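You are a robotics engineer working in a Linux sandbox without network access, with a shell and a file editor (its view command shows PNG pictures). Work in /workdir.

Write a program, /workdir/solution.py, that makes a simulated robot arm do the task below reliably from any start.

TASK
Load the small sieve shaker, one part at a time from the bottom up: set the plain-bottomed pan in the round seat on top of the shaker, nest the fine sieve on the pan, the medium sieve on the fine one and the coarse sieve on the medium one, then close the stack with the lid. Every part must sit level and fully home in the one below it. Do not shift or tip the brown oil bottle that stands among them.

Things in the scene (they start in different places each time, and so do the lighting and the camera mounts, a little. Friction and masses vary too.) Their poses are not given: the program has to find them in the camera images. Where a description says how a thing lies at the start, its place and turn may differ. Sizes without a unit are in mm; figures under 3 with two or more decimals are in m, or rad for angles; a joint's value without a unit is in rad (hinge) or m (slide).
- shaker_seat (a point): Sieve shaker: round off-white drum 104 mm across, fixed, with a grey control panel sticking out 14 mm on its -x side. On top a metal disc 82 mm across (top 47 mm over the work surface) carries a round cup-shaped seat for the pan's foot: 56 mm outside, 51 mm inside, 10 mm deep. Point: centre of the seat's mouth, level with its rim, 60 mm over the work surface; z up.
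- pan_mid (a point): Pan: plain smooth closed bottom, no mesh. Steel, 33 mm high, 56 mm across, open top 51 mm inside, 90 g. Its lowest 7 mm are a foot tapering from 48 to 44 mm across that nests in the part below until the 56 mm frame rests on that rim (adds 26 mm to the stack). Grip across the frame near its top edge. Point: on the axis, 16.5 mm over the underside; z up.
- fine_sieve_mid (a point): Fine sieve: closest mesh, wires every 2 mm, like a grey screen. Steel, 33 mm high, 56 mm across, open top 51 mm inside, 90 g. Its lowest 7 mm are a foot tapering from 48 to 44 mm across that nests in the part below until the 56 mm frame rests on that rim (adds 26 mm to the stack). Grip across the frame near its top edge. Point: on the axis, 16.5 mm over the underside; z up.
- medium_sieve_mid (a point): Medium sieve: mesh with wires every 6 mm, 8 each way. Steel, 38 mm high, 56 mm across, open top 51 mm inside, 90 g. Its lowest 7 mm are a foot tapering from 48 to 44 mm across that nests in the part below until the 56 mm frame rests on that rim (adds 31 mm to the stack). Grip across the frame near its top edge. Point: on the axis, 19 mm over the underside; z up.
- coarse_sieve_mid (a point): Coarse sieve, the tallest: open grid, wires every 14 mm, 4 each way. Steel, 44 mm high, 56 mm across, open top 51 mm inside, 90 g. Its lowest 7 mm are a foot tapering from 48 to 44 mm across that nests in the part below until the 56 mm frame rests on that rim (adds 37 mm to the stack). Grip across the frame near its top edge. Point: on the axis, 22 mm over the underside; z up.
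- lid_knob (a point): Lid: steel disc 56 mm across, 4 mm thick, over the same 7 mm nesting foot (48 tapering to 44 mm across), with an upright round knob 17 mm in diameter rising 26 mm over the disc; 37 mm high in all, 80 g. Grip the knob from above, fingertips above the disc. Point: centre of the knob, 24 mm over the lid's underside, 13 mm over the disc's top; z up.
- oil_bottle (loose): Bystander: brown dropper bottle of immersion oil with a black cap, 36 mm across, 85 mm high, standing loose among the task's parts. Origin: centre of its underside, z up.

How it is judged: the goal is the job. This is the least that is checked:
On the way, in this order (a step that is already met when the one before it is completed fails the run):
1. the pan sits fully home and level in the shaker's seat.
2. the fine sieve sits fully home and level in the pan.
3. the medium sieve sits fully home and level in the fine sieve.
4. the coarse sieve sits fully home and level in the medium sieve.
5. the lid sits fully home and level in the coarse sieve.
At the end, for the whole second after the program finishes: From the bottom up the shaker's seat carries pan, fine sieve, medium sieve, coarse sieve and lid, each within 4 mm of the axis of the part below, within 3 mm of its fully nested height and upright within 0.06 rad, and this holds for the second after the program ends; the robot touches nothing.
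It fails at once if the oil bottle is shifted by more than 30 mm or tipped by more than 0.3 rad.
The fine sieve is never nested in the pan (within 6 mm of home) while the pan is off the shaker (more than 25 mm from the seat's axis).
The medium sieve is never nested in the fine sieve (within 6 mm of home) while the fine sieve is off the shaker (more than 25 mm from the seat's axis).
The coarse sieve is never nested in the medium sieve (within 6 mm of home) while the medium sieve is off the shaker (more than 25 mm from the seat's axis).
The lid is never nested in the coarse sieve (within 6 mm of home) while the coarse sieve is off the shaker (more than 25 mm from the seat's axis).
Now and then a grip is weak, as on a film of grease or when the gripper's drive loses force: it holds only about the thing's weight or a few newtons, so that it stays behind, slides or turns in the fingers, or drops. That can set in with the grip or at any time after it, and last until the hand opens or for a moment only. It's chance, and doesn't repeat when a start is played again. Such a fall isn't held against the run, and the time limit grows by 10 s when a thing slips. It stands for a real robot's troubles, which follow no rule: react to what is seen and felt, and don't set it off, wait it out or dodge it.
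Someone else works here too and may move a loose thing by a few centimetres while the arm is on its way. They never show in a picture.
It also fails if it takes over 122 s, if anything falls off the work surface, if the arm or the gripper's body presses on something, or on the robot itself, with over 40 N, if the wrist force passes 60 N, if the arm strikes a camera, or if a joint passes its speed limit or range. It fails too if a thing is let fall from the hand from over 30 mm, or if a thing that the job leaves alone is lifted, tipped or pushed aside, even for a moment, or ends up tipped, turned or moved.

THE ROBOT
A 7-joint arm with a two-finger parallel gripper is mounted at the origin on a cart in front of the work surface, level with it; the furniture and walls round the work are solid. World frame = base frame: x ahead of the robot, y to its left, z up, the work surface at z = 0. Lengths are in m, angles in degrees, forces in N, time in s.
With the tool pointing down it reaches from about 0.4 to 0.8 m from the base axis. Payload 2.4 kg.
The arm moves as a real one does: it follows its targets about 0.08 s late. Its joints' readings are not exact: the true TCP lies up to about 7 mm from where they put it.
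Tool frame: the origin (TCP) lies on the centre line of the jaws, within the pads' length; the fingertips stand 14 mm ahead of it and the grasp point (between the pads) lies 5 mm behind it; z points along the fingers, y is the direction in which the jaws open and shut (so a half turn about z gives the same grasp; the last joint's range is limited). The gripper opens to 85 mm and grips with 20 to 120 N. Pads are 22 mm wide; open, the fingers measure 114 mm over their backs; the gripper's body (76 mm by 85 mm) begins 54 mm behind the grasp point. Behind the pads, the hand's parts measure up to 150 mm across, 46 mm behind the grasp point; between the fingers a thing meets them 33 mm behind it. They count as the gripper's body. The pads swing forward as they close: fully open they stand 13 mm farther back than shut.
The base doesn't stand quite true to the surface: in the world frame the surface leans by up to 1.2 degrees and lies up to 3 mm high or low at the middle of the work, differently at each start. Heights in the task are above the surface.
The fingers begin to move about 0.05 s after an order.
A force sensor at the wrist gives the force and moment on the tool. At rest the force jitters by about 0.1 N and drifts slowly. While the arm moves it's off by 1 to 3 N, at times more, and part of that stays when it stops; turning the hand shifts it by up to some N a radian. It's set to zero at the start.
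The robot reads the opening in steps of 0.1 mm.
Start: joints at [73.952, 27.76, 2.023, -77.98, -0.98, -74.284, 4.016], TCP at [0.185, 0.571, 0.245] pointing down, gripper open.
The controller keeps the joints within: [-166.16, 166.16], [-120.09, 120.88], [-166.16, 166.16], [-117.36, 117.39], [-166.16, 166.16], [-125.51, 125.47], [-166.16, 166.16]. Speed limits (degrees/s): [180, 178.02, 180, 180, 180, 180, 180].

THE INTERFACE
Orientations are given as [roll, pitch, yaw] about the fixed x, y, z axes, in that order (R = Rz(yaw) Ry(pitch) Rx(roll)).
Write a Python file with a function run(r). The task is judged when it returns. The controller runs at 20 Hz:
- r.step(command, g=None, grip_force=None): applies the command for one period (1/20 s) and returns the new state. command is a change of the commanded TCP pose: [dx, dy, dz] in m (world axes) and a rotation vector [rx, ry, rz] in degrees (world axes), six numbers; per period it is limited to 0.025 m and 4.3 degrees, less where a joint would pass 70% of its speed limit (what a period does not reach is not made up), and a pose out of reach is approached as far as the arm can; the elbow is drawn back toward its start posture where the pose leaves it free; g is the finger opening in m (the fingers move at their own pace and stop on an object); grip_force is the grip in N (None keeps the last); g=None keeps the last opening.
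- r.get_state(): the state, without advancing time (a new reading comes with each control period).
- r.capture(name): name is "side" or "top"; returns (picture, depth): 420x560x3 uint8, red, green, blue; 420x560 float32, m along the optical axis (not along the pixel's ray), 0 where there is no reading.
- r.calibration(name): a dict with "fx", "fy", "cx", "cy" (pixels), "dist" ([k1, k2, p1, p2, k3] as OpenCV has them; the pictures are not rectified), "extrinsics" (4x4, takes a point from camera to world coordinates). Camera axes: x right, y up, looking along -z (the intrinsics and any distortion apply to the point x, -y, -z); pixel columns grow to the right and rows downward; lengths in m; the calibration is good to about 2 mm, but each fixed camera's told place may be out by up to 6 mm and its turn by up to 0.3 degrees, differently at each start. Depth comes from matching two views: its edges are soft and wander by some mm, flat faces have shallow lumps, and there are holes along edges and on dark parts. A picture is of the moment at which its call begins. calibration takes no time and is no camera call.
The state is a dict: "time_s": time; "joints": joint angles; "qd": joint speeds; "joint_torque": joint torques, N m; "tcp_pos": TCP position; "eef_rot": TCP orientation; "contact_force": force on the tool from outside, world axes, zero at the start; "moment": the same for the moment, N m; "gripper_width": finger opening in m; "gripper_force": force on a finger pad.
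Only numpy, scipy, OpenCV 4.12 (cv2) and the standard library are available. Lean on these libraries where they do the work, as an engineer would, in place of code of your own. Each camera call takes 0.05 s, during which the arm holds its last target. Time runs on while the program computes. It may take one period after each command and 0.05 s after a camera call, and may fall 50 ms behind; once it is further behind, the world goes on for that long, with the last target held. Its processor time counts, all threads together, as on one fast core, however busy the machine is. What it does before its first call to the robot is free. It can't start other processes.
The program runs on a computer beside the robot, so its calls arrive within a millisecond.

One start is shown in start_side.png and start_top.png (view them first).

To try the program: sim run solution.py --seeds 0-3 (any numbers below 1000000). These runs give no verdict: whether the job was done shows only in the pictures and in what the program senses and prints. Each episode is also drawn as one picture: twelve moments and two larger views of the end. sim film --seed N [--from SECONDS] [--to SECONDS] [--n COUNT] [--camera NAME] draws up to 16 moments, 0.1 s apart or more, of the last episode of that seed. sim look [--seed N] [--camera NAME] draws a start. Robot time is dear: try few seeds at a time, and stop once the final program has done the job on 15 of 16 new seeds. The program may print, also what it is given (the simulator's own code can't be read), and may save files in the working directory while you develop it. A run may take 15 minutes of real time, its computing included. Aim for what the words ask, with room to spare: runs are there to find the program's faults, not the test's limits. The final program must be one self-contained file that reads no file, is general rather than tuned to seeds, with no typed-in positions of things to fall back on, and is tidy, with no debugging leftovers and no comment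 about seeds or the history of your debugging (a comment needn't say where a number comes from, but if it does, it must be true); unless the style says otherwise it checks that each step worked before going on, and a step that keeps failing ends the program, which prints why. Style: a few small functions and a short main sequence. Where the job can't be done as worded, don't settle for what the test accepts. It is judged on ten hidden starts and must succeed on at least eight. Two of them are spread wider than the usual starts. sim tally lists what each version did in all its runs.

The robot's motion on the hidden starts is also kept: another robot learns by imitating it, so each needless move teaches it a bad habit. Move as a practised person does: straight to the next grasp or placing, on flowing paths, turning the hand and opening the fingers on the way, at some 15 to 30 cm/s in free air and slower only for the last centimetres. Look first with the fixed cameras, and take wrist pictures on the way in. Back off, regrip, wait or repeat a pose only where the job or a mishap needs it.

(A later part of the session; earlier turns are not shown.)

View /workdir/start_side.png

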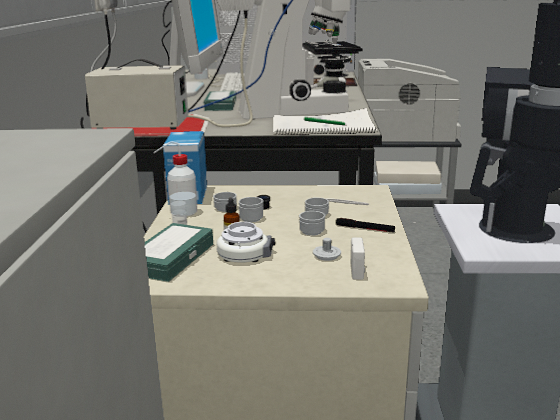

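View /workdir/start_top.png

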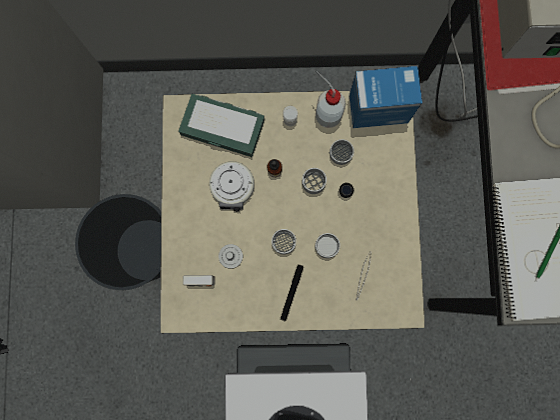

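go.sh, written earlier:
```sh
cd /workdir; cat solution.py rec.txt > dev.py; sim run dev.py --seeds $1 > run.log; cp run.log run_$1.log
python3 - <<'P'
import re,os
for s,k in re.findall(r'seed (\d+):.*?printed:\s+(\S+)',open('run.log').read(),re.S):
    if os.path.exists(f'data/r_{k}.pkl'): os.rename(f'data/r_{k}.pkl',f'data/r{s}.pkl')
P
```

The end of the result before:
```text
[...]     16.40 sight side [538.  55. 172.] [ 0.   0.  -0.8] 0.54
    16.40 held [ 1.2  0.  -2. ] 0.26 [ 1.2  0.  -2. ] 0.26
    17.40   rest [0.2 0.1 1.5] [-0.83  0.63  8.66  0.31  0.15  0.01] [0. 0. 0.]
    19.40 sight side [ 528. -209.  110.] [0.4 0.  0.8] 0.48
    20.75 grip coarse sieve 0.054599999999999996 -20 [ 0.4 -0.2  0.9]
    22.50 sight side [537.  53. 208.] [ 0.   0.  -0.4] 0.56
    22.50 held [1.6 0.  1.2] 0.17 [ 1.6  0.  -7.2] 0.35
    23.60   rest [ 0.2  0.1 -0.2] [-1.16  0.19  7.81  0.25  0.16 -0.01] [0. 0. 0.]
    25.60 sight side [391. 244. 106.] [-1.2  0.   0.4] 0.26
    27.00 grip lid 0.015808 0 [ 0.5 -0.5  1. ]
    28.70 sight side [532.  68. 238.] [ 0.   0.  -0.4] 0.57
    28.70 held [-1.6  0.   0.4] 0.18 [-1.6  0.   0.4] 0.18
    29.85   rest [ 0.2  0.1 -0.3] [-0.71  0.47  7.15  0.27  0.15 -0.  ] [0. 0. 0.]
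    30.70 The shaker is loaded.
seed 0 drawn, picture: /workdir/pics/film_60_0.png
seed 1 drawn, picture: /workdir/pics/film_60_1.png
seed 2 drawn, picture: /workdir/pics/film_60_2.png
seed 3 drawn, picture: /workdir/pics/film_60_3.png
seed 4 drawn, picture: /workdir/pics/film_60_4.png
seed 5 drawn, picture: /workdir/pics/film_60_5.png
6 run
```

```bash
cd /workdir; python3 tr.py 0 17.7 19 | cut -c1-90; cat > p8.py <<'E'
import pickle,numpy as np,time,solution as S,v1
from solution import *
np.set_printoptions(precision=1,suppress=True,linewidth=200)
class R:
    def __init__(s,d):s.d=d
    def calibration(s,n):return s.d[n+'_cal']
    def capture(s,n):return s.d[n][0]
A=[]
for sd in range(48):
    r=R(pickle.load(open(f'data/s{sd}.pkl','rb')));a=S.Scene(r);b=v1.Scene(r)
    if norm(a.where['pan']-b.where['pan'])>.002 or norm(a.where['lid']-b.where['lid'])>.003:
        print(sd,[(n,(a.where[n]-b.where[n])*1000) for n in('pan','lid')])
        for s in a.part_spots(): print('  ',s*1000,{k:round(float(v),3) for k,v in floor_traits(a.top,s).items()},round(a.height(s),3),min(b.where,key=lambda n:norm(b.where[n]-s)))
    c=a.side;base=a.mouth*LEVEL;rim=[(c.arc(a.mouth,.02675),bright_line)];o=c.outline([[(.028,.047),(.028,.06)]],base);o2=c.outline([[(.041,.042),(.041,.047)]],base)
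    m=[c.match(k,(X,Z),.002) for k in(rim,rim+o,rim+o+o2)]
    res=np.array([c.match(c.outline(SHAPE[n],p),(X,Z),.002)[0][0] for n,p in a.where.items()]);P=np.array(list(a.where.values()))[:,:2]
    K=lambda p,q:np.exp(-cdist(p,q)**2/.3**2/2);pred=(K(base[None,:2],P)@np.linalg.solve(K(P,P)+.3*np.eye(5),res))[0]
    A.append([pred*1000]+[x[0][0]*1000 for x in m]+[x[1]*100 for x in m])
A=np.array(A);print(A[:8],A.mean(0),A.std(0),(A[:,1:4]-A[:,:1]).std(0),np.corrcoef(A[:,:4].T)*100,sep='\n')
E
python3 p8.py
```

View /workdir/pics/film_60_0.png

```text
17.70 [ 569.6 -218.7  140.2] 0 [ 1.  -1.2 -0.8] [-0.05 -0.04 -0.03] 0 55.0 17.8
17.75 [ 569.8 -218.5  139.3] 0 [ 1.2 -1.2 -0.9] [-0.03 -0.04 -0.02] 0 55.0 17.8
17.80 [ 569.9 -218.3  138.3] 0 [ 1.4 -1.2 -0.6] [-0.04 -0.05 -0.01] 0 55.0 17.8
17.85 [ 569.9 -218.2  137.2] 0 [ 1.4 -1.  -1. ] [-0.04 -0.05 -0.01] 0 55.0 17.8
17.90 [ 569.8 -218.   136.1] 0 [ 1.4 -0.9 -1. ] [-0.03 -0.04 -0.01] 0 55.0 17.8
17.95 [ 569.8 -218.   135.1] 0 [ 1.3 -0.8 -0.6] [-0.03 -0.04 -0.01] 0 55.0 17.8
18.00 [ 569.8 -218.1  134.2] 0 [ 1.2 -1.  -0.8] [-0.03 -0.03 -0.03] 0 55.0 17.8
18.05 [ 569.7 -218.2  133.3] 0 [ 1.3 -1.2 -0.7] [-0.04 -0.06  0.  ] 0 55.0 17.8
18.10 [ 569.7 -218.3  132.3] 0 [ 1.2 -1.3 -0.8] [-0.04 -0.04 -0.01] 0 55.0 17.8
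18.15 [ 569.6 -218.4  131.4] 0 [ 1.2 -1.3 -1. ] [-0.03 -0.05 -0.01] 0 55.0 17.8
18.20 [ 569.5 -218.5  130.7] 0 [ 1.1 -1.5 -1.2] [-0.03 -0.03 -0.03] 0 55.0 17.8
18.25 [ 569.5 -218.6  130.1] 0 [ 0.7 -1.4  1.9] [0.05 0.   0.01] 0 55.0 18.1
18.30 [ 569.6 -218.8  129.8] 0 [ 1.3 -1.2  2. ] [ 0.05  0.01 -0.01] 0 55.0 17.7
18.35 [ 569.7 -218.8  129.4] 0 [ 1.2 -1.3  1.8] [ 0.02 -0.01 -0.  ] 0 55.0 17.1
18.40 [ 569.7 -218.9  128.8] 0 [ 1.2 -1.2  1.9] [ 0.03 -0.01  0.01] 0 55.0 16.8
18.45 [ 569.7 -218.9  128.1] 0 [ 1.  -1.3  2.1] [ 0.04 -0.05 -0.01] 0 55.0 17.2
18.50 [ 569.7 -218.9  127.5] 0 [ 1.2 -1.4  2.1] [ 0.02 -0.05  0.  ] 0 55.0 17.6
18.55 [ 569.6 -218.9  126.8] 0 [ 1.2 -1.2  2.4] [ 0.02 -0.05 -0.  ] 0 55.0 18.0
18.60 [ 569.6 -218.8  126.1] 0 [ 1.  -1.2  2.2] [ 0.01 -0.04 -0.02] 0 55.0 18.4
18.65 [ 569.6 -218.8  125.5] 0 [ 1.2 -1.2  2. ] [ 0.03 -0.06 -0.01] 0 55.0 18.8
18.70 [ 569.6 -218.8  124.9] 0 [ 1.4 -1.4  2.1] [ 0.02 -0.05 -0.01] 0 55.0 19.0
18.75 [ 569.5 -218.8  124.2] 0 [ 1.3 -1.5  2.2] [ 0.01 -0.04 -0.01] 0 55.0 18.0
18.80 [ 569.5 -218.8  123.6] 0 [ 1.3 -1.2  2. ] [ 0.   -0.05 -0.01] 0 55.1 17.8
18.85 [ 569.5 -218.8  123.3] 0 [-0.  -0.4 11.7] [0.33 0.16 0.01] 0 54.7 40.2
18.90 [ 569.5 -218.8  123.3] 0 [-0.3 -0.2 12.6] [0.42 0.23 0.01] 0 54.7 40.4
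18.95 [ 569.6 -218.8  123.3] 0 [-0.6 -0.  12.6] [0.43 0.29 0.01] 76 54.7 40.4
19.00 [ 569.4 -218.7  123. ] 0 [ 1.2 -1.6  0.4] [-0.05 -0.05 -0.01] 76 60.5 0.0
25 [('pan', array([-106.5, -321.5,   -0. ])), ('lid', array([-62.7, 492. ,  -0. ]))]
   [584.9  69.9  33. ] {'plain': 7.115, 'screen': -4.949, 'grid': 0.043} 0.003 coarse sieve
   [ 416.9 -258.1   33. ] {'plain': 8.926, 'screen': -4.962, 'grid': 0.009} 0.009 lid
   [636.9 221.9  33. ] {'plain': 7.277, 'screen': -4.865, 'grid': 0.011} -0.003 medium sieve
   [458.9  55.9  33. ] {'plain': 8.092, 'screen': -4.601, 'grid': 0.011} 0.008 fine sieve
   [358.9 227.9  33. ] {'plain': 8.1, 'screen': -5.088, 'grid': 0.036} 0.027 fine sieve
32 [('pan', array([-0.1,  0.1, -0. ])), ('lid', array([ 2.7, -1.9, -0. ]))]
   [639.5 -61.5  33. ] {'plain': 10.164, 'screen': -5.152, 'grid': 0.001} 0.008 pan
   [565.5  74.5  33. ] {'plain': 6.803, 'screen': -5.469, 'grid': 0.077} 0.01 coarse sieve
   [ 613.5 -149.5   33. ] {'plain': 6.661, 'screen': -5.382, 'grid': 0.022} 0.004 medium sieve
   [521.5 154.5  33. ] {'plain': 7.291, 'screen': -4.741, 'grid': 0.011} 0.009 fine sieve
   [ 481.5 -171.5   33. ] {'plain': 7.458, 'screen': -5.207, 'grid': 0.072} 0.02 lid
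33 [('pan', array([ -1.7, -16.5,  -0. ])), ('lid', array([-0.5, -0.1, -0. ]))]
   [604.7 172.   33. ] {'plain': 6.993, 'screen': -5.17, 'grid': 0.073} 0.006 coarse sieve
   [436.7 -76.   33. ] {'plain': 7.991, 'screen': -4.775, 'grid': 0.01} 0.009 fine sieve
   [482.7  88.   33. ] {'plain': 7.286, 'screen': -5.171, 'grid': 0.013} 0.001 medium sieve
   [406.7 172.   33. ] {'plain': 9.308, 'screen': -5.093, 'grid': 0.014} 0.008 pan
   [628.7  76.   33. ] {'plain': 7.957, 'screen': -5.119, 'grid': 0.055} 0.023 lid
[[ 1.5  3.2  3.2  3.2 29.1 27.4 22.6]
 [ 0.   2.4  2.4  2.  36.3 28.  20. ]
 [ 0.6  3.2  2.8  2.8  3.6  9.9 11.5]
 [ 0.7  1.2  1.2  1.6 51.9 32.  23.3]
 [ 0.5  1.6  0.4  0.8 27.8 17.6 14.7]
 [ 0.   0.8  0.4  0.4 44.5 24.5 17.5]
 [-0.2 -0.4 -0.4 -0.8 34.5 25.  18.7]
 [-0.4  0.8  0.8  0.8 41.4 29.4 21. ]]
[ 0.   0.8  0.7  0.5 33.2 24.1 18.6]
[0.8 1.3 1.2 1.1 9.2 5.6 3.1]
[1.  0.8 0.8]
[[100.   62.2  71.   70.8]
 [ 62.2 100.   92.2  89.7]
 [ 71.   92.2 100.   96.6]
 [ 70.8  89.7  96.6 100. ]]
```

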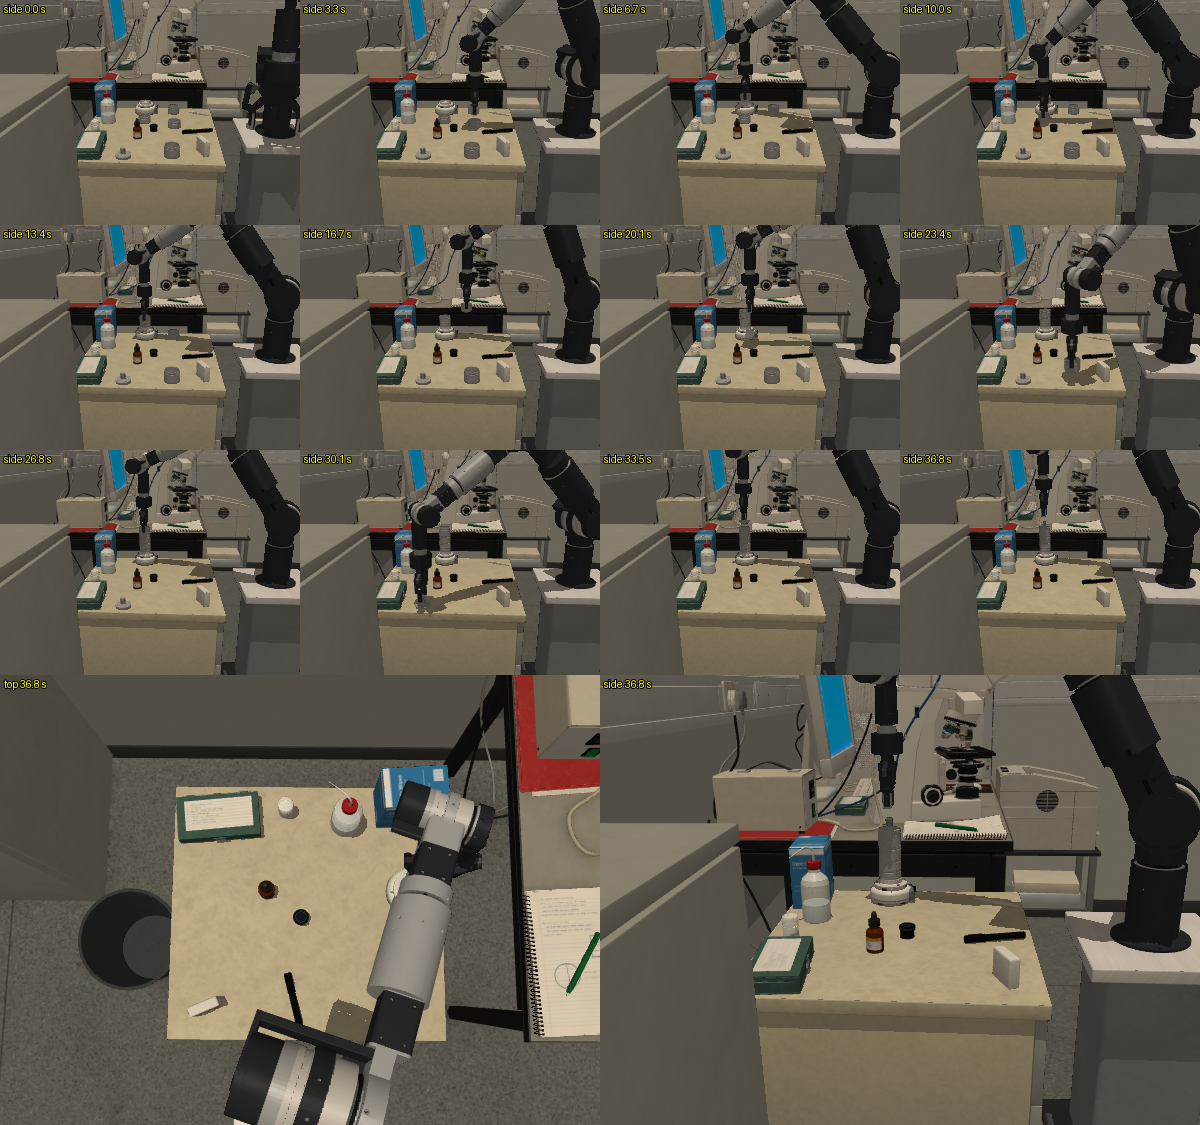

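```bash
cd /workdir; python3 tr.py 0 30.6 31.2 | cut -c1-90; python3 - <<'E'
s=open('solution.py').read()
def sub(a,b,new):
    global s
    i=s.index(a);j=s.index(b,i);s=s[:i]+new+s[j:]
def rep(a,b):
    global s
    assert a in s,a
    s=s.replace(a,b)
rep("    if scene.where[name][2] == 0:","    if scene.where[name][2] < FOOT:")
rep("top.match(curves, (X, Y), .006)","top.match(curves, (X, Y), .012)")
rep("norm(arm.tcp() - goal) > .003:","norm((arm.tcp() - goal) * LEVEL) > .004:")
sub("def lower","def carry",'''def lower(arm, goal):
    """Let the held part down, giving way sideways, until it rests.

    Returns the load on it, the last sideways push, and how far it slid up in a weak grip.
    """
    zero, push, last_free = np.mean(arm.loads, axis=0), np.zeros(3), arm.tcp()[2]
    for _ in range(60):
        load, z = arm.loads[-1] - zero, arm.tcp()[2]
        if load[2] - norm(load[:2]) < 1.1:
            last_free = z
        if load[2] > TOUCH or last_free - z > .003:
            return load, push, max(last_free - z - .0005, 0)
        if z < goal[2] - .006:
            break
        push = (load[:3] - np.clip(load[:3], -.6, .6)) * LEVEL
        arm.nudge(np.clip(push * .0002, -.0005, .0005) - (.0009 if z > goal[2] + .004 else .0006) * Z)
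    raise Mishap("it did not come to rest at its nested height")


''')
rep("""        load, push = lower(arm, aim)
""","""        load, push, slid = lower(arm, aim)
        goal, aim = goal - slid * Z, aim - slid * Z
""")
rep("push.round(1)) #DBG","push.round(1), round(slid * 1000, 1)) #DBG")
rep("""        self.side_at_start""","""        trim, score = self.side.match([(self.side.arc(self.mouth, RADIUS - WALL / 2), bright_line)], (X, Z), .002)
        if score > .2:
            self.mouth += .6 * trim * X
        self.side_at_start""")
open('solution.py','w').write(s)
E
cat > p9.py <<'E'
import pickle,sys
from solution import *
np.set_printoptions(precision=1,suppress=True,linewidth=200)
class R:
    def __init__(s,d):s.d=d
    def calibration(s,n):return s.d[n+'_cal']
    def capture(s,n):return s.d[n][0]
A=[];rows=[];N=int(sys.argv[1])
for sd in range(N,N+48):
    d=pickle.load(open(f'data/s{sd}.pkl','rb'));a=Scene(R(d));c=a.side
    m=[c.match(c.outline(SHAPE[n],a.where[n]),(X,Z),.008) for n in HEIGHT];A.append([x[0]*1000 for x in m])
    for n,(x,q) in zip(HEIGHT,m):
        if abs(x).max()>.0035 and q>.15: print(sd,n,x*1000,q)
    row=[]
    for p in [a.where[n]+RIM[n]*Z for n in HEIGHT]+[a.mouth]:
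        im=(np.exp(a.top.plan_view(p-[.033,.033,0],.00066,100))-15).clip(0,255).astype(np.uint8)
        for t in range(0,360,30): cv2.circle(im,(round(50+42.4*np.cos(np.radians(t))),round(50+42.4*np.sin(np.radians(t)))),1,(255,0,0),-1)
        row.append(im)
    rows.append(np.hstack(row))
A=np.array(A);print(np.median(A,0).T,np.median(abs(A-np.median(A,0)),0).T*1.48)
cv2.imwrite('a.png',np.hstack([np.vstack(rows[i:i+16]) for i in(0,16,32)])[...,::-1])
E
python3 p9.py 0
```

View /workdir/a.png

```text
30.60 [599.  270.8  30.6] 0 [ 1.4 -1.4  0.1] [-0.05 -0.04 -0.02] 57 57.0 0.0
30.65 [598.9 270.8  29.4] 0 [ 1.2 -1.2 -0. ] [-0.04 -0.04 -0.02] 0 57.0 0.0
30.70 [598.9 270.8  28.6] 0 [ 1.2 -1.1  0. ] [-0.04 -0.07 -0.02] 0 51.2 0.0
30.75 [598.8 270.8  28. ] 0 [ 1.  -1.   0.1] [-0.05 -0.05 -0.02] 0 43.8 0.0
30.80 [599.1 271.2  28.1] 0 [ 2.5  2.2 10.6] [ 0.6  -0.07 -0.02] 0 36.3 4.6
30.85 [599.6 272.4  28.7] 0 [ 1.1  3.8 17.7] [ 0.85  0.08 -0.02] 0 28.9 8.6
30.90 [599.9 271.3  29.2] 0 [ 0.3 -7.1 20.1] [-0.88  0.13 -0.02] 0 21.4 13.7
30.95 [600.2 270.4  29.4] 0 [ 1.1 -0.7 16.4] [ 0.33  0.13 -0.01] 0 15.8 36.0
31.00 [600.2 270.4  29.4] 0 [ 0.8 -1.2 17.8] [ 0.2   0.04 -0.01] 0 15.8 36.8
31.05 [600.2 270.4  29.4] 0 [ 1.7 -1.6 15.9] [ 0.05 -0.11 -0.02] 0 15.8 36.3
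31.10 [599.9 270.4  29.6] 0 [ 2.  -1.2 -0.5] [-0.02 -0.11  0.01] 0 15.8 34.2
31.15 [598.4 270.1  30.9] 0 [ 1.4 -1.  -1.6] [-0.04 -0.08 -0.01] 0 15.8 34.0
31.20 [596.8 269.4  34.8] 0 [ 0.9 -1.2 -2.1] [-0.07 -0.01 -0.01] 0 15.8 34.0
2 lid [1.2 0.  4.4] 0.16504854
24 coarse sieve [-4.  0. -0.] 0.20983674
27 coarse sieve [-3.6  0.   0.8] 0.25211838
30 fine sieve [-2.   0.  -9.2] 0.17482102
38 coarse sieve [4.  0.  6.4] 0.17032163
43 pan [-4.4  0.   0.4] 0.19717146
[[-0.  -0.   0.2 -0.  -0. ]
 [ 0.   0.   0.   0.   0. ]
 [-0.  -0.  -0.   0.4  0.4]] [[0.6 1.2 0.9 0.9 1.2]
 [0.  0.  0.  0.  0. ]
 [0.6 1.2 1.2 1.2 1.2]]
```

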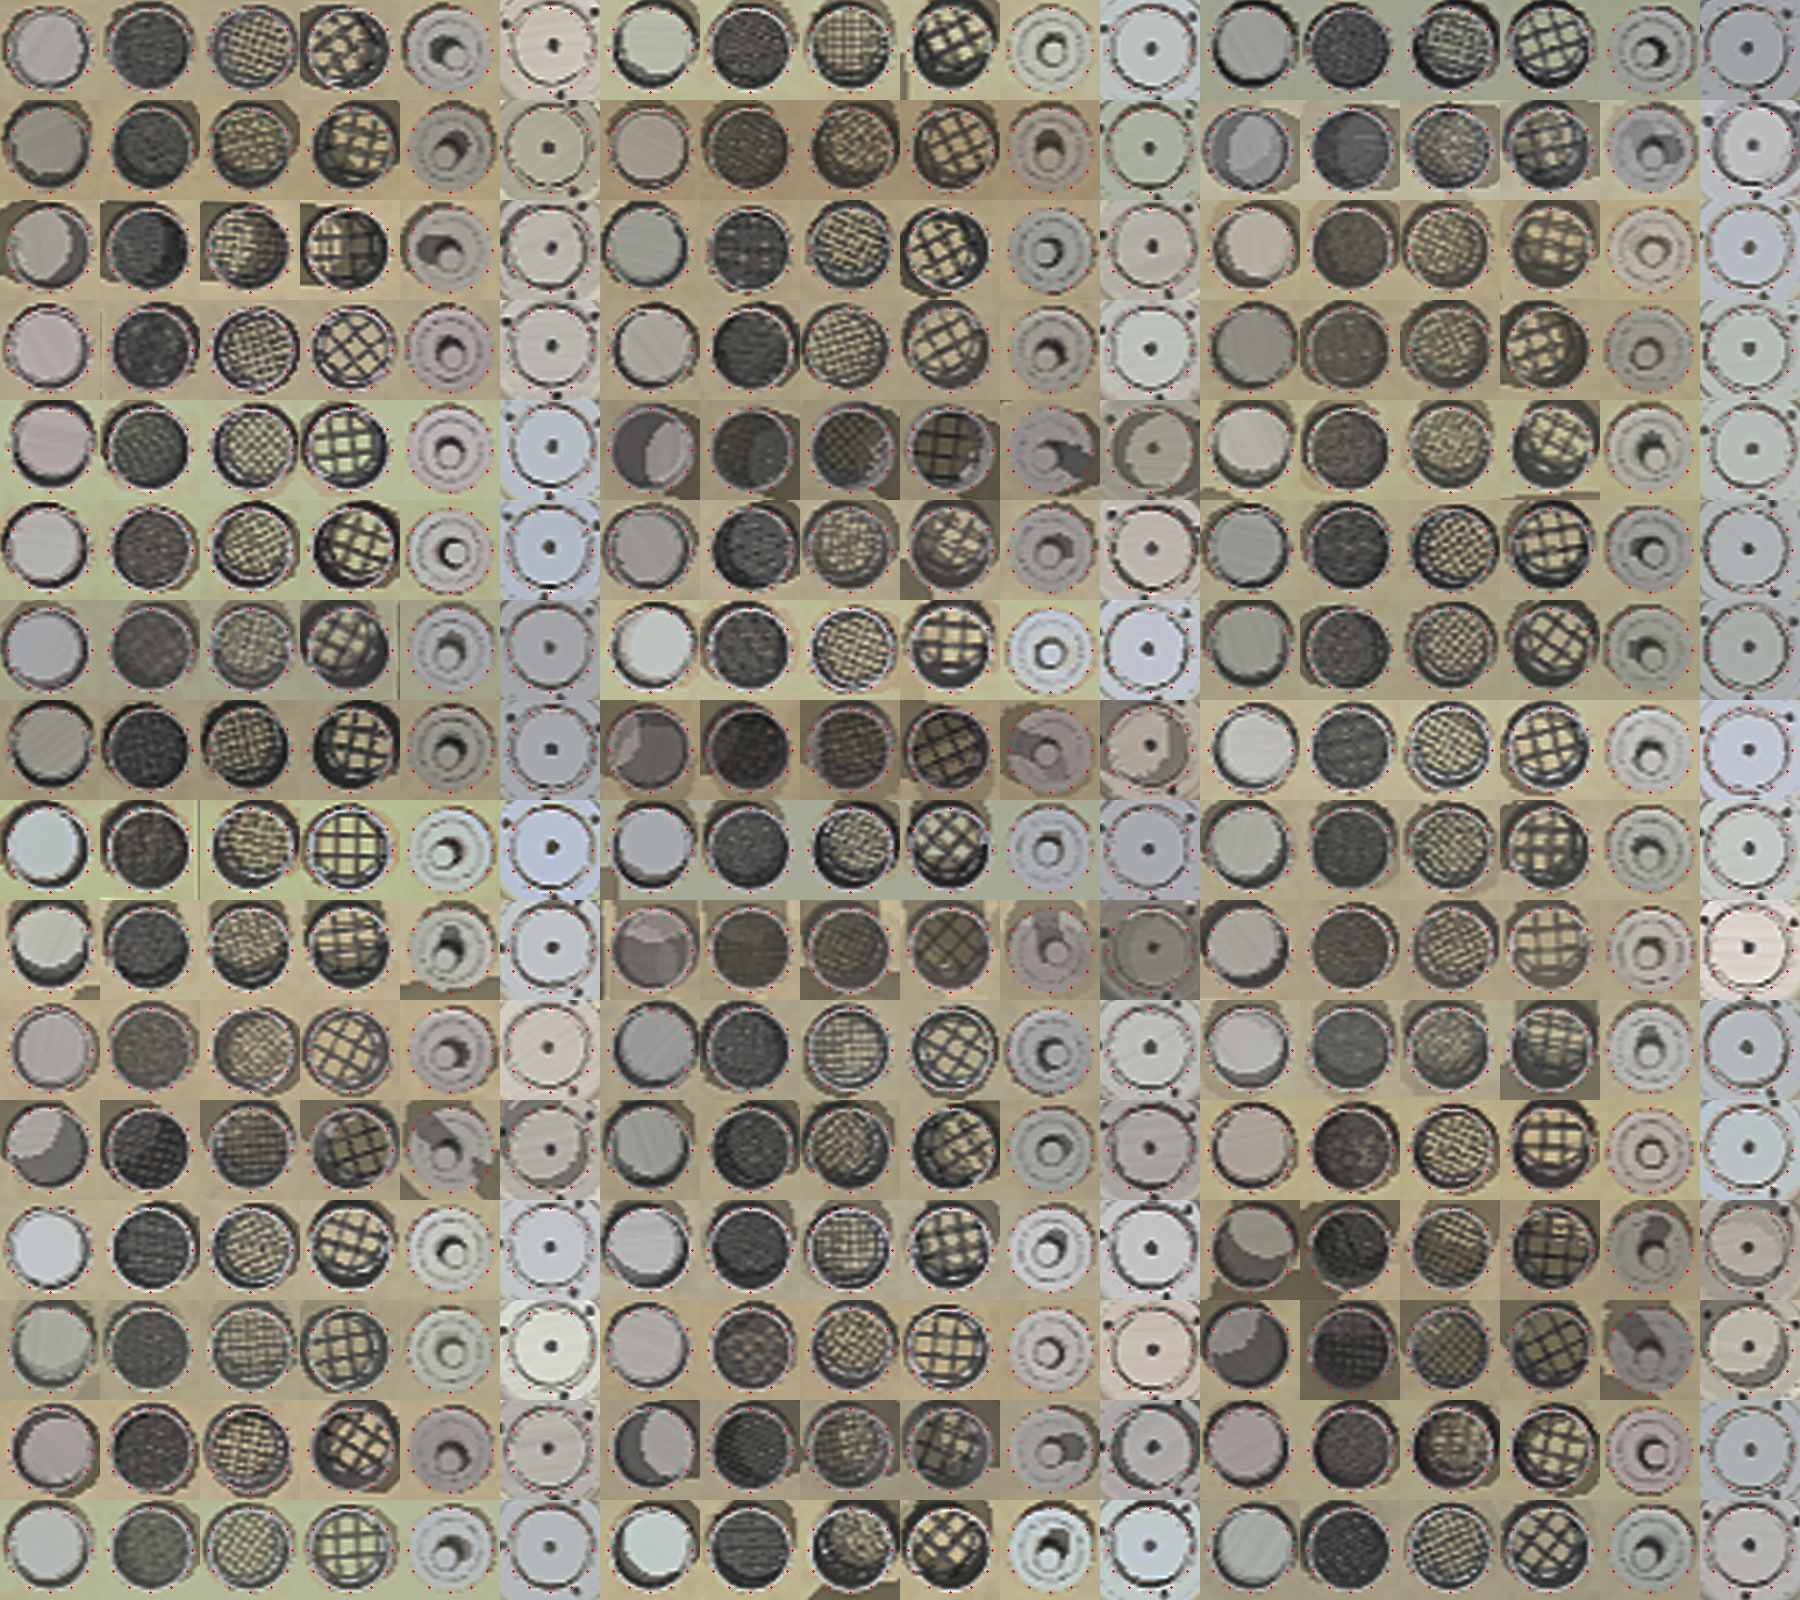

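```bash
cd /workdir; cat > lidf.py <<'E'
import pickle,sys,numpy as np
for sd in sys.argv[1:]:
    L=[(a,s) for k,a,s in pickle.load(open(f'data/r{sd}.pkl','rb'))['log'] if k=='step']
    print(sd,[(round(s['gripper_width']*1000),round(float(s['contact_force'][2]),1)) for a,s in L if a[1]==0 and .018<s['gripper_width']<.05][-8:],'peak',max((round(float(np.linalg.norm(s['contact_force']))),round(s['time_s'],2)) for a,s in L))
E
python3 lidf.py 0 1 2 3 4 5; cat > p10.py <<'E'
from p7 import *
ims=[]
for sd,t,tcp,n in [(1,5.65,(420,207,122),'pan'),(1,25.3,(423,197,209),'coarse sieve'),(1,32.9,(427,198,239),'lid'),(0,6.2,(572,-222,120),'pan'),(0,12,(575,-215,140),'fine sieve'),(0,33.6,(575,-214,238),'lid'),(4,16.85,(593,-164,146),'fine sieve'),(5,28.7,(532,68,238),'lid')]:
    d=pickle.load(open(f'data/r{sd}.pkl','rb'));sc=Scene(R(d));c=sc.side;tcp=np.array(tcp)/1000
    img=min((e for e in d['log'] if e[0]=='side'),key=lambda e:abs(e[2]['time_s']+.05-t))[1][0]
    z,x=np.mgrid[.03:-.06:-.0002,.045:-.045:-.0002]
    im=cv2.remap(img,c.project(tcp+np.dstack([x,0*x+WIDTH[n]/2+.01,z])),None,cv2.INTER_CUBIC);im=(255*(im/255)**.6).astype(np.uint8)
    for h in range(-40,21,10): y=int((30-h)*5);im[y,::6]=(255,255,0);cv2.putText(im,str(h),(0,y),0,.5,(255,0,0))
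    ims.append(im[:450,:450])
cv2.imwrite('a.png',np.vstack([np.hstack(ims[:4]),np.hstack(ims[4:])])[...,::-1])
E
python3 p10.py
```

View /workdir/a.png

```text
0 [(44, 0.1), (36, 10.6), (29, 17.7), (21, 20.1)] peak (21, 30.9)
1 [(44, 0.1), (36, 0.1), (29, 0.1), (21, 0.1)] peak (26, 6.75)
2 [(44, -0.1), (36, -0.1), (29, 0.5), (21, 15.3)] peak (17, 11.71)
3 [(44, -0.3), (36, -0.1), (29, 5.5), (21, 18.3)] peak (21, 22.55)
4 [(44, -0.2), (36, -0.1), (29, -0.1), (21, -0.0)] peak (19, 21.05)
5 [(44, -0.1), (36, -0.2), (29, 3.5), (21, 22.9)] peak (23, 26.9)
```

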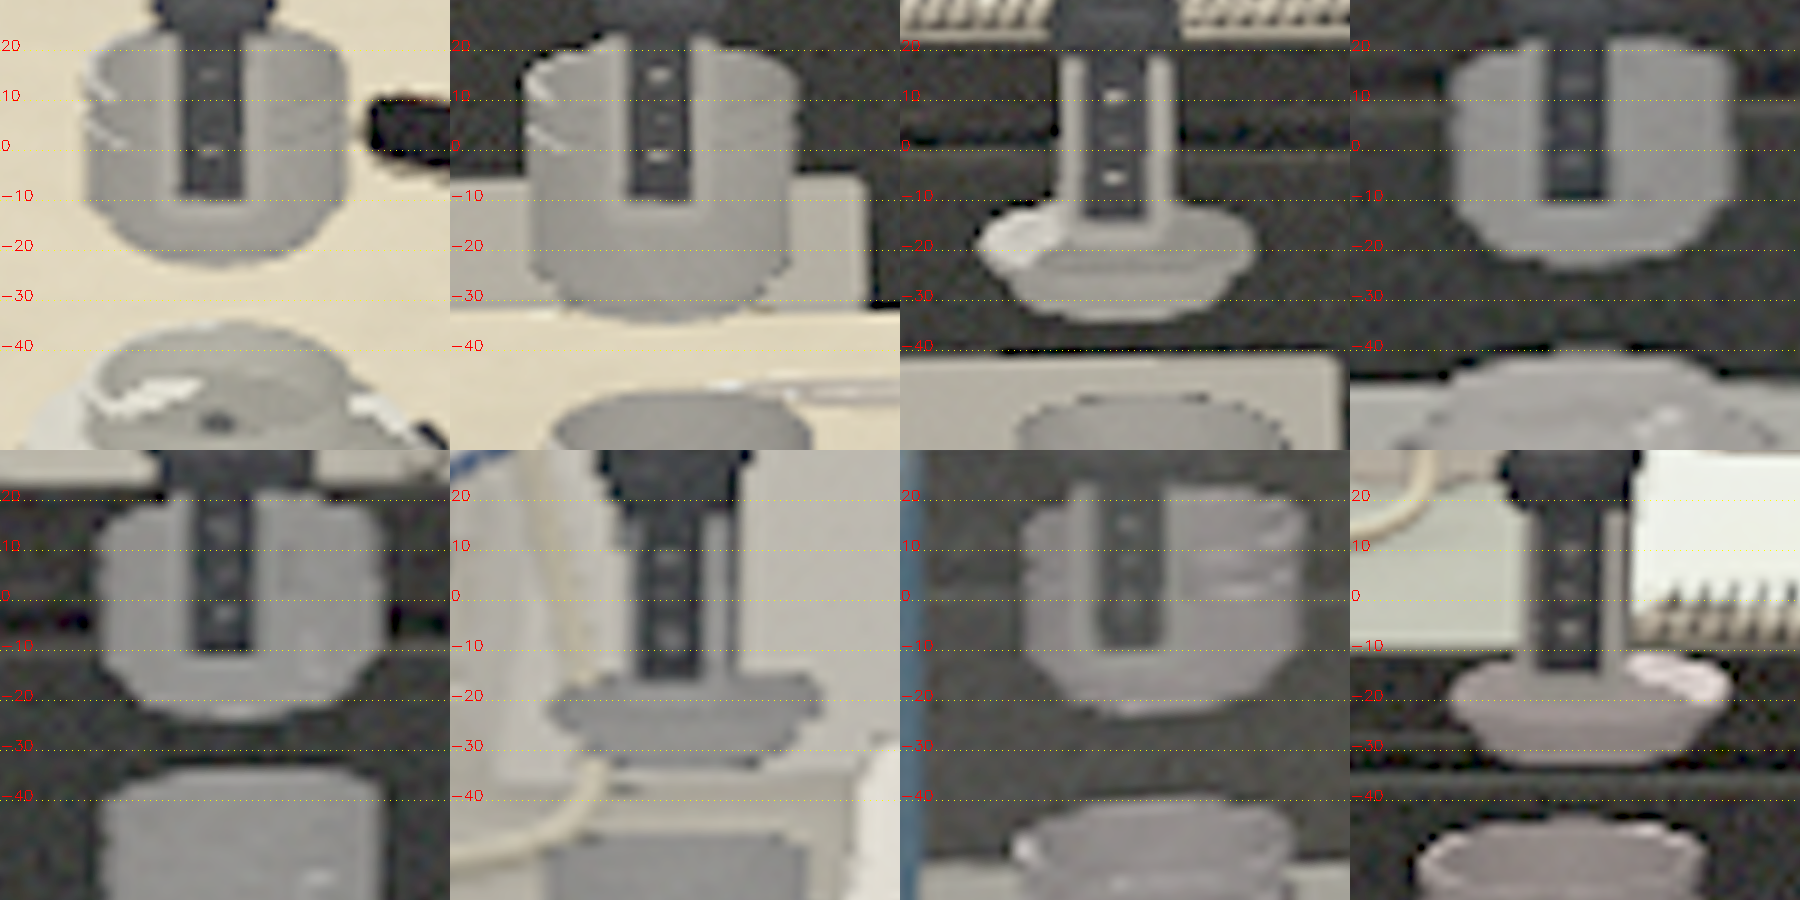

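```bash
cd /workdir; python3 - <<'E'
s=open('solution.py').read()
def rep(a,b):
    global s
    assert a in s,a
    s=s.replace(a,b)
rep("[(.0375, .108), (.0375, .152)], [(.024, .172), (.024, .250)]","[(.0375, .114), (.0375, .158)], [(.024, .178), (.024, .256)]")
rep("GRIP = {name: (top - .005) * Z for name, top in HEIGHT.items()}  # TCP over a held part's underside","# The TCP over a held part's underside.\nGRIP = {name: (top - (.005 if name == \"lid\" else .009)) * Z for name, top in HEIGHT.items()}")
rep(".014, .157",".014, .16")
rep("arm.move([goal + .012 * Z], SLOW)","arm.move([goal + .015 * Z], SLOW)")
open('solution.py','w').write(s)
E
bash go.sh 6-13; grep -v "sight side\| grip " run.log | cut -c1-210; python3 lidf.py 6 7 8 9 10 11 12 13
```

```text
seed 6: ran (32.41 s, 0.06 s of it while the program computed)
  peaks (forces smoothed over 0.04 s; joint_speed as a share of its limit): {'wrist_N': 16.78, 'joint_speed': 0.23}
  printed:
    0.355894
    1.85 sight top [352. 239. 132.] [ 1.2 -5.2  0. ] 0.58
    2.30 follow [-0.   0.   1.2] 0.35 [ 0.  -1.4  0. ] 0.35 0.34
    5.60 held [-1.6  0.   2.4] 0.23 [-1.6  0.   2.4] 0.23
    6.75   rest [-0.1  0.7 -0.1] [-2.88  1.79 12.55  0.57  0.53 -0.01] [-0.5  0.5  0. ] 0
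    8.75 follow [-2.  0. -0.] 0.23 [-2.2  1.4  0. ] 0.23 0.21
    11.80 held [-0.  0. -0.] 0.3 [-0.  0. -0.] 0.3
    12.85   rest [ 0.2 -0.   1.1] [-1.43  0.8   9.34  0.14  0.32 -0.01] [0. 0. 0.] 0
    14.40 follow [-0.8  0.  -0. ] 0.37 [-0.8  0.4  0. ] 0.37 0.33
    17.05 held [-0.4  0.   0.4] 0.31 [-0.4  0.   0.4] 0.31
    18.15   rest [0.3 0.9 0.3] [-0.51 -0.12  6.94  0.08  0.21  0.  ] [0. 0. 0.] 0
    20.10 follow [0.4 0.  0.4] 0.32 [ 1.2 -1.6  0. ] 0.32 0.3
    23.15 held [-1.2  0.   1.2] 0.36 [-1.2  0.   1.2] 0.36
    24.25   rest [0.3 0.3 0.2] [-0.22  0.37  5.84  0.17  0.11 -0.01] [0. 0. 0.] 0
    26.10 follow [-0.4  0.  -0.8] 0.16 [-0.8  1.6  0. ] 0.16 0.17
    29.10 held [-1.6  0.   0.8] 0.18 [-1.6  0.   0.8] 0.18
    30.15   rest [0.3 0.3 1. ] [-0.48  0.2   6.56  0.09  0.12  0.02] [0. 0. 0.] 0
    31.00 The shaker is loaded.
seed 7: ran (34.83 s, 0.12 s of it while the program computed)
  peaks (forces smoothed over 0.04 s; joint_speed as a share of its limit): {'wrist_N': 15.15, 'joint_speed': 0.5}
  printed:
    0.340236
    2.20 sight top [471. 216. 164.] [ 2.4 -4.   0. ] 0.49
    3.50 follow [-1.6  0.  -0. ] 0.19 [-1.2 -1.4  0. ] 0.18 0.21
    6.50 held [1.6 0.  0.4] 0.28 [1.6 0.  0.4] 0.28
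    7.50   rest [0.1 0.  1.7] [-0.38  0.94  5.81 -0.01  0.03  0.  ] [0. 0. 0.] 0.1
    9.65 follow [-0.   0.   0.4] 0.35 [ 0.4 -0.4  0. ] 0.35 0.33
    12.85 held [-0.8  0.   0.8] 0.24 [-0.8  0.   0.8] 0.24
    13.90   rest [ 0.1 -0.   1.3] [-1.75  0.7  14.55  0.31  0.29  0.  ] [0. 0. 0.] 0
    16.10 follow [-0.   0.   0.4] 0.37 [ 0.4 -1.2  0. ] 0.37 0.32
    19.40 held [-0.   0.   1.6] 0.31 [-0.   0.   1.6] 0.31
    20.50   rest [ 0.1 -0.2  0.8] [-2.25  0.32 14.61  0.17  0.34 -0.01] [0. 0. 0.] 0
    22.35 follow [-0.4  0.   2.8] 0.17 [ 3.4 -6.4  0. ] 0.17 0.14
    25.35 held [-0.4  0.   1.6] 0.27 [-0.4  0.   1.6] 0.27
    26.50   rest [ 0.4 -0.1  0.5] [-1.21  0.02 10.83 -0.14  0.32 -0.  ] [0. 0. 0.] 0.2
    28.35 follow [-0.   0.   1.2] 0.18 [ 0.4 -3.8  0. ] 0.18 0.16
    31.35 held [2.  0.  2.4] 0.17 [2.  0.  2.4] 0.17
    32.55   rest [ 0.3 -0.  -0.3] [-0.99  0.82 11.3   0.15  0.2  -0.01] [0.  0.1 0. ] 0
    33.40 The shaker is loaded.
seed 8: ran (35.7 s, 0.05 s of it while the program computed)
  peaks (forces smoothed over 0.04 s; joint_speed as a share of its limit): {'wrist_N': 13.98, 'joint_speed': 0.47}; upsets: ['pan was moved 16 mm at 1.9 s']
  printed:
    0.336749
    2.25 sight top [542. 267. 130.] [ 1.6 -4.8  0. ] 0.46
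    2.80 follow [-0.8  0.  -3.6] 0.07 [ 8.2 12.8  0. ] 0.33 0.05
    2.80 moved (side)
    7.25 held [-1.2  0.   0.8] 0.25 [-1.2  0.   0.8] 0.25
    8.35   rest [0.2 0.8 0.3] [-1.19  1.77  6.8   0.2   0.27 -0.  ] [0.  0.4 0. ] 0
    10.80 follow [-0.4  0.  -0.4] 0.33 [-0.8  0.4  0. ] 0.33 0.29
    14.30 held [-1.6  0.  -0. ] 0.32 [-1.6  0.  -0. ] 0.32
    15.40   rest [0.3 0.3 0.6] [-1.26  0.77  9.11  0.24  0.22  0.  ] [0. 0. 0.] 0
    17.25 follow [0.4 0.  1.6] 0.07 [-51.4 -54.8   0. ] 0.16 0.12
    20.10 held [0.4 0.  0.4] 0.25 [0.4 0.  0.4] 0.25
    21.20   rest [0.4 0.3 0.4] [-0.18  0.98  6.62  0.1   0.12 -0.  ] [0. 0. 0.] 0
    23.15 follow [0.8 0.  1.2] 0.33 [ 0.8 -2.6  0. ] 0.33 0.3
    26.25 held [-2.8  0.   0.8] 0.25 [-2.8  0.   0.8] 0.25
    27.40   rest [ 0.3  0.3 -0.3] [-0.46  0.4   6.28  0.24  0.12  0.  ] [0. 0. 0.] 0
    29.30 follow [0.8 0.  1.6] 0.16 [ 1.4 -5.2  0. ] 0.16 0.15
    32.35 held [2.  0.  0.4] 0.16 [2.  0.  0.4] 0.16
    33.50   rest [ 0.4  0.3 -0.1] [-0.65  0.22  7.12  0.14  0.13  0.01] [0. 0. 0.] 0
    34.35 The shaker is loaded.
seed 9: ran (38.83 s, 0.12 s of it while the program computed)
  peaks (forces smoothed over 0.04 s; joint_speed as a share of its limit): {'wrist_N': 14.58, 'joint_speed': 0.4}; upsets: ['pan was moved 22 mm at 3.0 s']
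  printed:
    0.344516
    2.30 sight top [523. 219. 193.] [ 9.2 -0.8  0. ] 0.53
    3.95 follow [-1.6  0.   2.8] 0.04 [-20.2  -6.4   0. ] 0.24 0.03
    3.95 moved (side)
    10.00 held [1.6 0.  2.4] 0.3 [1.6 0.  2.4] 0.3
    11.15   rest [0.3 0.3 0.2] [-1.66  1.54 16.86  0.58  0.2   0.01] [-0.  0.  0.] 0.2
    13.45 follow [-1.2  0.   1.6] 0.28 [-1.2 -3.   0. ] 0.28 0.27
    16.80 held [-0.8  0.   3.2] 0.35 [-0.8  0.   3.2] 0.35
    18.05   rest [ 0.2  0.3 -1.4] [-0.68  0.72 10.33  0.35  0.17  0.01] [0. 0. 0.] 0
    19.75 follow [-0.4  0.   0.4] 0.25 [-0.4 -1.6  0. ] 0.25 0.24
    22.55 held [-0.   0.   1.6] 0.29 [-0.   0.   1.6] 0.29
    23.70   rest [ 0.3  0.3 -0.1] [-0.91  1.4  11.69  0.27  0.25 -0.  ] [0. 0. 0.] 0
    25.70 follow [-1.2  0.   0.8] 0.31 [-1.2 -1.8  0. ] 0.31 0.23
    28.85 held [-0.   0.   1.6] 0.25 [-0.   0.   1.6] 0.25
    30.00   rest [ 0.3  0.4 -0.2] [-0.82  1.15  9.98  0.28  0.16 -0.01] [0. 0. 0.] 0
    32.35 follow [ 2.   0.  -1.6] 0.12 [1.4 4.2 0. ] 0.12 0.13
    35.60 held [ 2.4  0.  -0.8] 0.18 [ 2.4  0.  -0.8] 0.18
    36.55   rest [0.3 0.3 2.2] [-0.12  0.38  9.17  0.13  0.04 -0.  ] [0. 0. 0.] 0.1
    37.40 The shaker is loaded.
seed 10: ran (36.28 s, 0.12 s of it while the program computed)
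  peaks (forces smoothed over 0.04 s; joint_speed as a share of its limit): {'wrist_N': 14.94, 'joint_speed': 0.27}
  printed:
    0.359839
    2.00 sight top [370. 210. 160.] [ 2.4 -2.4  0. ] 0.46
    3.10 follow [-0.   0.   0.8] 0.34 [ 0.4 -1.4  0. ] 0.33 0.31
    6.20 held [0.8 0.  0.8] 0.31 [0.8 0.  0.8] 0.31
    7.45   rest [ 0.4 -0.  -1.4] [-1.1  -0.22  8.35 -0.04  0.23  0.01] [0. 0. 0.] 0
    7.85 sight top [634. 196.  76.] [0.8 2.  0. ] 0.31
    9.00 follow [ 0.8  0.  -0. ] 0.24 [0.8 0.  0. ] 0.24 0.27
    11.60 held [-0.   0.  -0.8] 0.29 [-0.   0.  -0.8] 0.29
    12.70   rest [0.2 0.5 0.4] [-0.42  0.26  6.19  0.07  0.14 -0.01] [0. 0. 0.] 0
    15.35 follow [0.8 0.  2. ] 0.28 [ 0.8 -6.   0. ] 0.28 0.28
    19.10 held [ 0.4  0.  -0.8] 0.3 [ 0.4  0.  -0.8] 0.3
    20.25   rest [ 0.3  0.4 -0.2] [-0.92 -0.01  6.39  0.03  0.2   0.  ] [0. 0. 0.] 0
    21.30 sight top [571. 204. 188.] [-0.4  0.8  0. ] 0.36
    22.20 follow [-0.4  0.  -0.4] 0.34 [-0.4  0.4  0. ] 0.34 0.32
    25.25 held [-0.   0.  -0.8] 0.28 [-0.   0.  -0.8] 0.28
    26.40   rest [0.4 0.3 0. ] [-1.2   0.38  9.13  0.03  0.23 -0.01] [0. 0. 0.] 0
    29.05 follow [1.2 0.  1.2] 0.2 [ 1.8 -3.8  0. ] 0.2 0.19
    32.85 held [-0.  0. -0.] 0.24 [-0.  0. -0.] 0.24
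    34.00   rest [ 0.4  0.3 -0. ] [-0.14 -0.05  6.73  0.04  0.16 -0.01] [0. 0. 0.] 0
    34.85 The shaker is loaded.
seed 11: ran (33.87 s, 0.07 s of it while the program computed)
  peaks (forces smoothed over 0.04 s; joint_speed as a share of its limit): {'wrist_N': 22.0, 'joint_speed': 0.22}
  printed:
    0.318612
    2.17 sight top [445. 217. 143.] [-6. -2.  0.] 0.47
    2.82 follow [ 0.8  0.  -0.4] 0.23 [0.4 0.4 0. ] 0.23 0.23
    5.82 held [-0.8  0.   0.8] 0.22 [-0.8  0.   0.8] 0.22
    7.07   rest [ 0.5  0.8 -1.1] [-2.7   2.94 23.33  0.46  0.49 -0.01] [0.1 0.9 0. ] 0
    9.27 follow [ 0.4  0.  -0. ] 0.25 [0.4 0.4 0. ] 0.25 0.25
    12.52 held [-0.8  0.  -0.8] 0.29 [-0.8  0.  -0.8] 0.29
    13.67   rest [0.2 0.3 0.2] [-2.41  1.44 17.29  0.45  0.38  0.  ] [-0.4  0.   0. ] 0.2
    15.32 follow [ 1.6  0.  -0.8] 0.16 [1.4 1.8 0. ] 0.16 0.16
    18.07 held [ 2.8  0.  -0.8] 0.31 [ 2.8  0.  -0.8] 0.31
    19.12   rest [0.3 0.3 0.9] [-1.63  1.42 12.26  0.2   0.27 -0.01] [0. 0. 0.] 0
    20.92 follow [3.6 0.  0.8] 0.07 [34.2 -6.   0. ] 0.12 0.11
    23.87 held [ 3.2  0.  -0.8] 0.22 [ 3.2  0.  -0.8] 0.22
    24.87   rest [0.4 0.3 2.2] [-1.28  1.23 14.77  0.31  0.21 -0.  ] [0. 0. 0.] 0.4
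    26.87 follow [ 2.4  0.  -0.4] 0.13 [2.2 1.6 0. ] 0.13 0.11
    30.02 held [1.2 0.  0.4] 0.13 [3.6 0.  3.2] 0.12
    30.72   rest [0.8 0.1 7.8] [-0.14  0.19  7.22  0.03 -0.13  0.01] [0. 0. 0.] 0.9
    31.67   rest [-3.4  0.4  2.3] [-0.59  0.57  6.51  0.06  0.04 -0.  ] [0. 0. 0.] 0.2
    32.52 The shaker is loaded.
seed 12: ran (31.6 s, 0.05 s of it while the program computed)
  peaks (forces smoothed over 0.04 s; joint_speed as a share of its limit): {'wrist_N': 16.83, 'joint_speed': 0.26}
  printed:
    0.314574
    2.00 sight top [364. 212. 145.] [2.  0.4 0. ] 0.69
    2.60 follow [-0.8  0.   0.8] 0.34 [-0.8 -1.6  0. ] 0.35 0.32
    5.30 held [ 1.6  0.  -0.4] 0.11 [-18.    0.    7.6] 0.11
    6.40   rest [0.3 0.3 0.6] [-0.97  0.3  11.94  0.17  0.24 -0.02] [0. 0. 0.] 0
    8.30 follow [ 1.2  0.  -2.8] 0.13 [54.  31.4  0. ] 0.17 0.18
    11.25 held [2.  0.  0.8] 0.25 [2.  0.  0.8] 0.25
    12.40   rest [ 0.2  0.4 -0.2] [-1.54  0.49 11.02 -0.09  0.26 -0.01] [0. 0. 0.] 0
    14.05 follow [2.4 0.  0.4] 0.29 [ 2.2 -1.6  0. ] 0.29 0.34
    16.80 held [-1.2  0.   0.4] 0.29 [-1.2  0.   0.4] 0.29
    17.95   rest [ 0.3  0.6 -0.1] [-1.74  1.59 12.76  0.21  0.3  -0.01] [0. 0. 0.] 0
    19.80 follow [-2.  0. -2.] 0.26 [-3.   4.6  0. ] 0.26 0.23
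    22.55 held [ 1.2  0.  -0.8] 0.39 [ 1.2  0.  -0.8] 0.39
    23.55   rest [0.2 0.3 1.4] [-0.84  0.51  7.11  0.06  0.09  0.01] [0. 0. 0.] 0.1
    25.40 follow [-1.2  0.  -0.8] 0.2 [-1.4  1.8  0. ] 0.2 0.21
    28.40 held [-0.4  0.  -0.8] 0.22 [-0.4  0.  -0.8] 0.22
    29.40   rest [0.1 0.5 1.4] [-0.49 -0.22  6.92  0.01  0.07  0.02] [0. 0. 0.] 0.0
    30.25 The shaker is loaded.
seed 13: ran (38.21 s, 0.06 s of it while the program computed)
  peaks (forces smoothed over 0.04 s; joint_speed as a share of its limit): {'wrist_N': 11.53, 'joint_speed': 0.41}; upsets: ['pan was moved 32 mm at 2.9 s']
  printed:
    0.367938
    2.11 sight top [444. 214. 223.] [ 6. -2.  0.] 0.33
    4.41 follow [-1.6  0.   3.2] 0.06 [-18.4 -19.4   0. ] 0.25 -0.0
    4.41 moved (side)
    9.71 held [-0.8  0.  -2. ] 0.26 [-0.8  0.  -2. ] 0.26
    10.66   rest [0.2 0.  1.9] [-0.58  0.97  9.74  0.01  0.21 -0.02] [0. 0. 0.] 0.2
    12.81 follow [ 1.2  0.  -0.4] 0.33 [0.8 0.8 0. ] 0.33 0.3
    16.01 held [-2.   0.   1.2] 0.41 [-2.   0.   1.2] 0.41
    17.16   rest [ 0.1 -0.  -0.6] [-1.05  0.7  10.22  0.32  0.2   0.  ] [0. 0. 0.] 0
    18.81 follow [ 1.6  0.  -0.4] 0.27 [1.2 1.4 0. ] 0.27 0.23
    21.46 held [ 0.4  0.  -0. ] 0.36 [ 0.4  0.  -0. ] 0.36
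    22.51   rest [0.2 0.1 0.6] [-1.    0.73  9.16  0.12  0.18 -0.  ] [0. 0. 0.] 0
    24.91 follow [2.4 0.  1.2] 0.32 [ 2.2 -2.2  0. ] 0.32 0.3
    28.46 held [-2.   0.   2.4] 0.27 [-2.   0.   2.4] 0.27
    29.76   rest [ 0.2  0.1 -2.3] [-0.92  1.22  9.6   0.32  0.15 -0.  ] [0. 0. 0.] 0
    31.71 follow [2.  0.  0.8] 0.19 [ 1.8 -1.2  0. ] 0.2 0.19
    34.81 held [0.8 0.  1.2] 0.21 [0.8 0.  1.2] 0.21
    36.01   rest [ 0.4 -0.1 -0.7] [-1.14  0.59  9.52  0.23  0.21  0.01] [0. 0. 0.] 0.1
    36.86 The shaker is loaded.
seed 6 drawn, picture: /workdir/pics/film_68_6.png
seed 7 drawn, picture: /workdir/pics/film_68_7.png
seed 8 drawn, picture: /workdir/pics/film_68_8.png
seed 9 drawn, picture: /workdir/pics/film_68_9.png
seed 10 drawn, picture: /workdir/pics/film_68_10.png
seed 11 drawn, picture: /workdir/pics/film_68_11.png
seed 12 drawn, picture: /workdir/pics/film_68_12.png
seed 13 drawn, picture: /workdir/pics/film_68_13.png
8 run
6 [(44, 0.2), (36, 0.1), (29, 0.1), (21, 0.2)] peak (22, 3.65)
7 [(44, -0.2), (36, 0.1), (29, 0.0), (21, 0.1)] peak (16, 13.95)
8 [(44, -0.2), (36, -0.1), (29, 0.0), (21, -0.0)] peak (20, 24.5)
9 [(44, -0.1), (36, -0.3), (29, 0.0), (21, 0.0)] peak (19, 14.8)
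10 [(44, -0.5), (36, -0.2), (29, 0.1), (21, -0.0)] peak (21, 16.7)
11 [(44, 0.4), (36, 0.1), (29, 0.2), (21, 0.3)] peak (23, 7.12)
12 [(44, 0.3), (36, 0.3), (29, 0.5), (21, 0.3)] peak (22, 3.95)
13 [(44, -0.1), (36, -0.1), (29, -0.1), (21, 0.0)] peak (17, 20.16)
```

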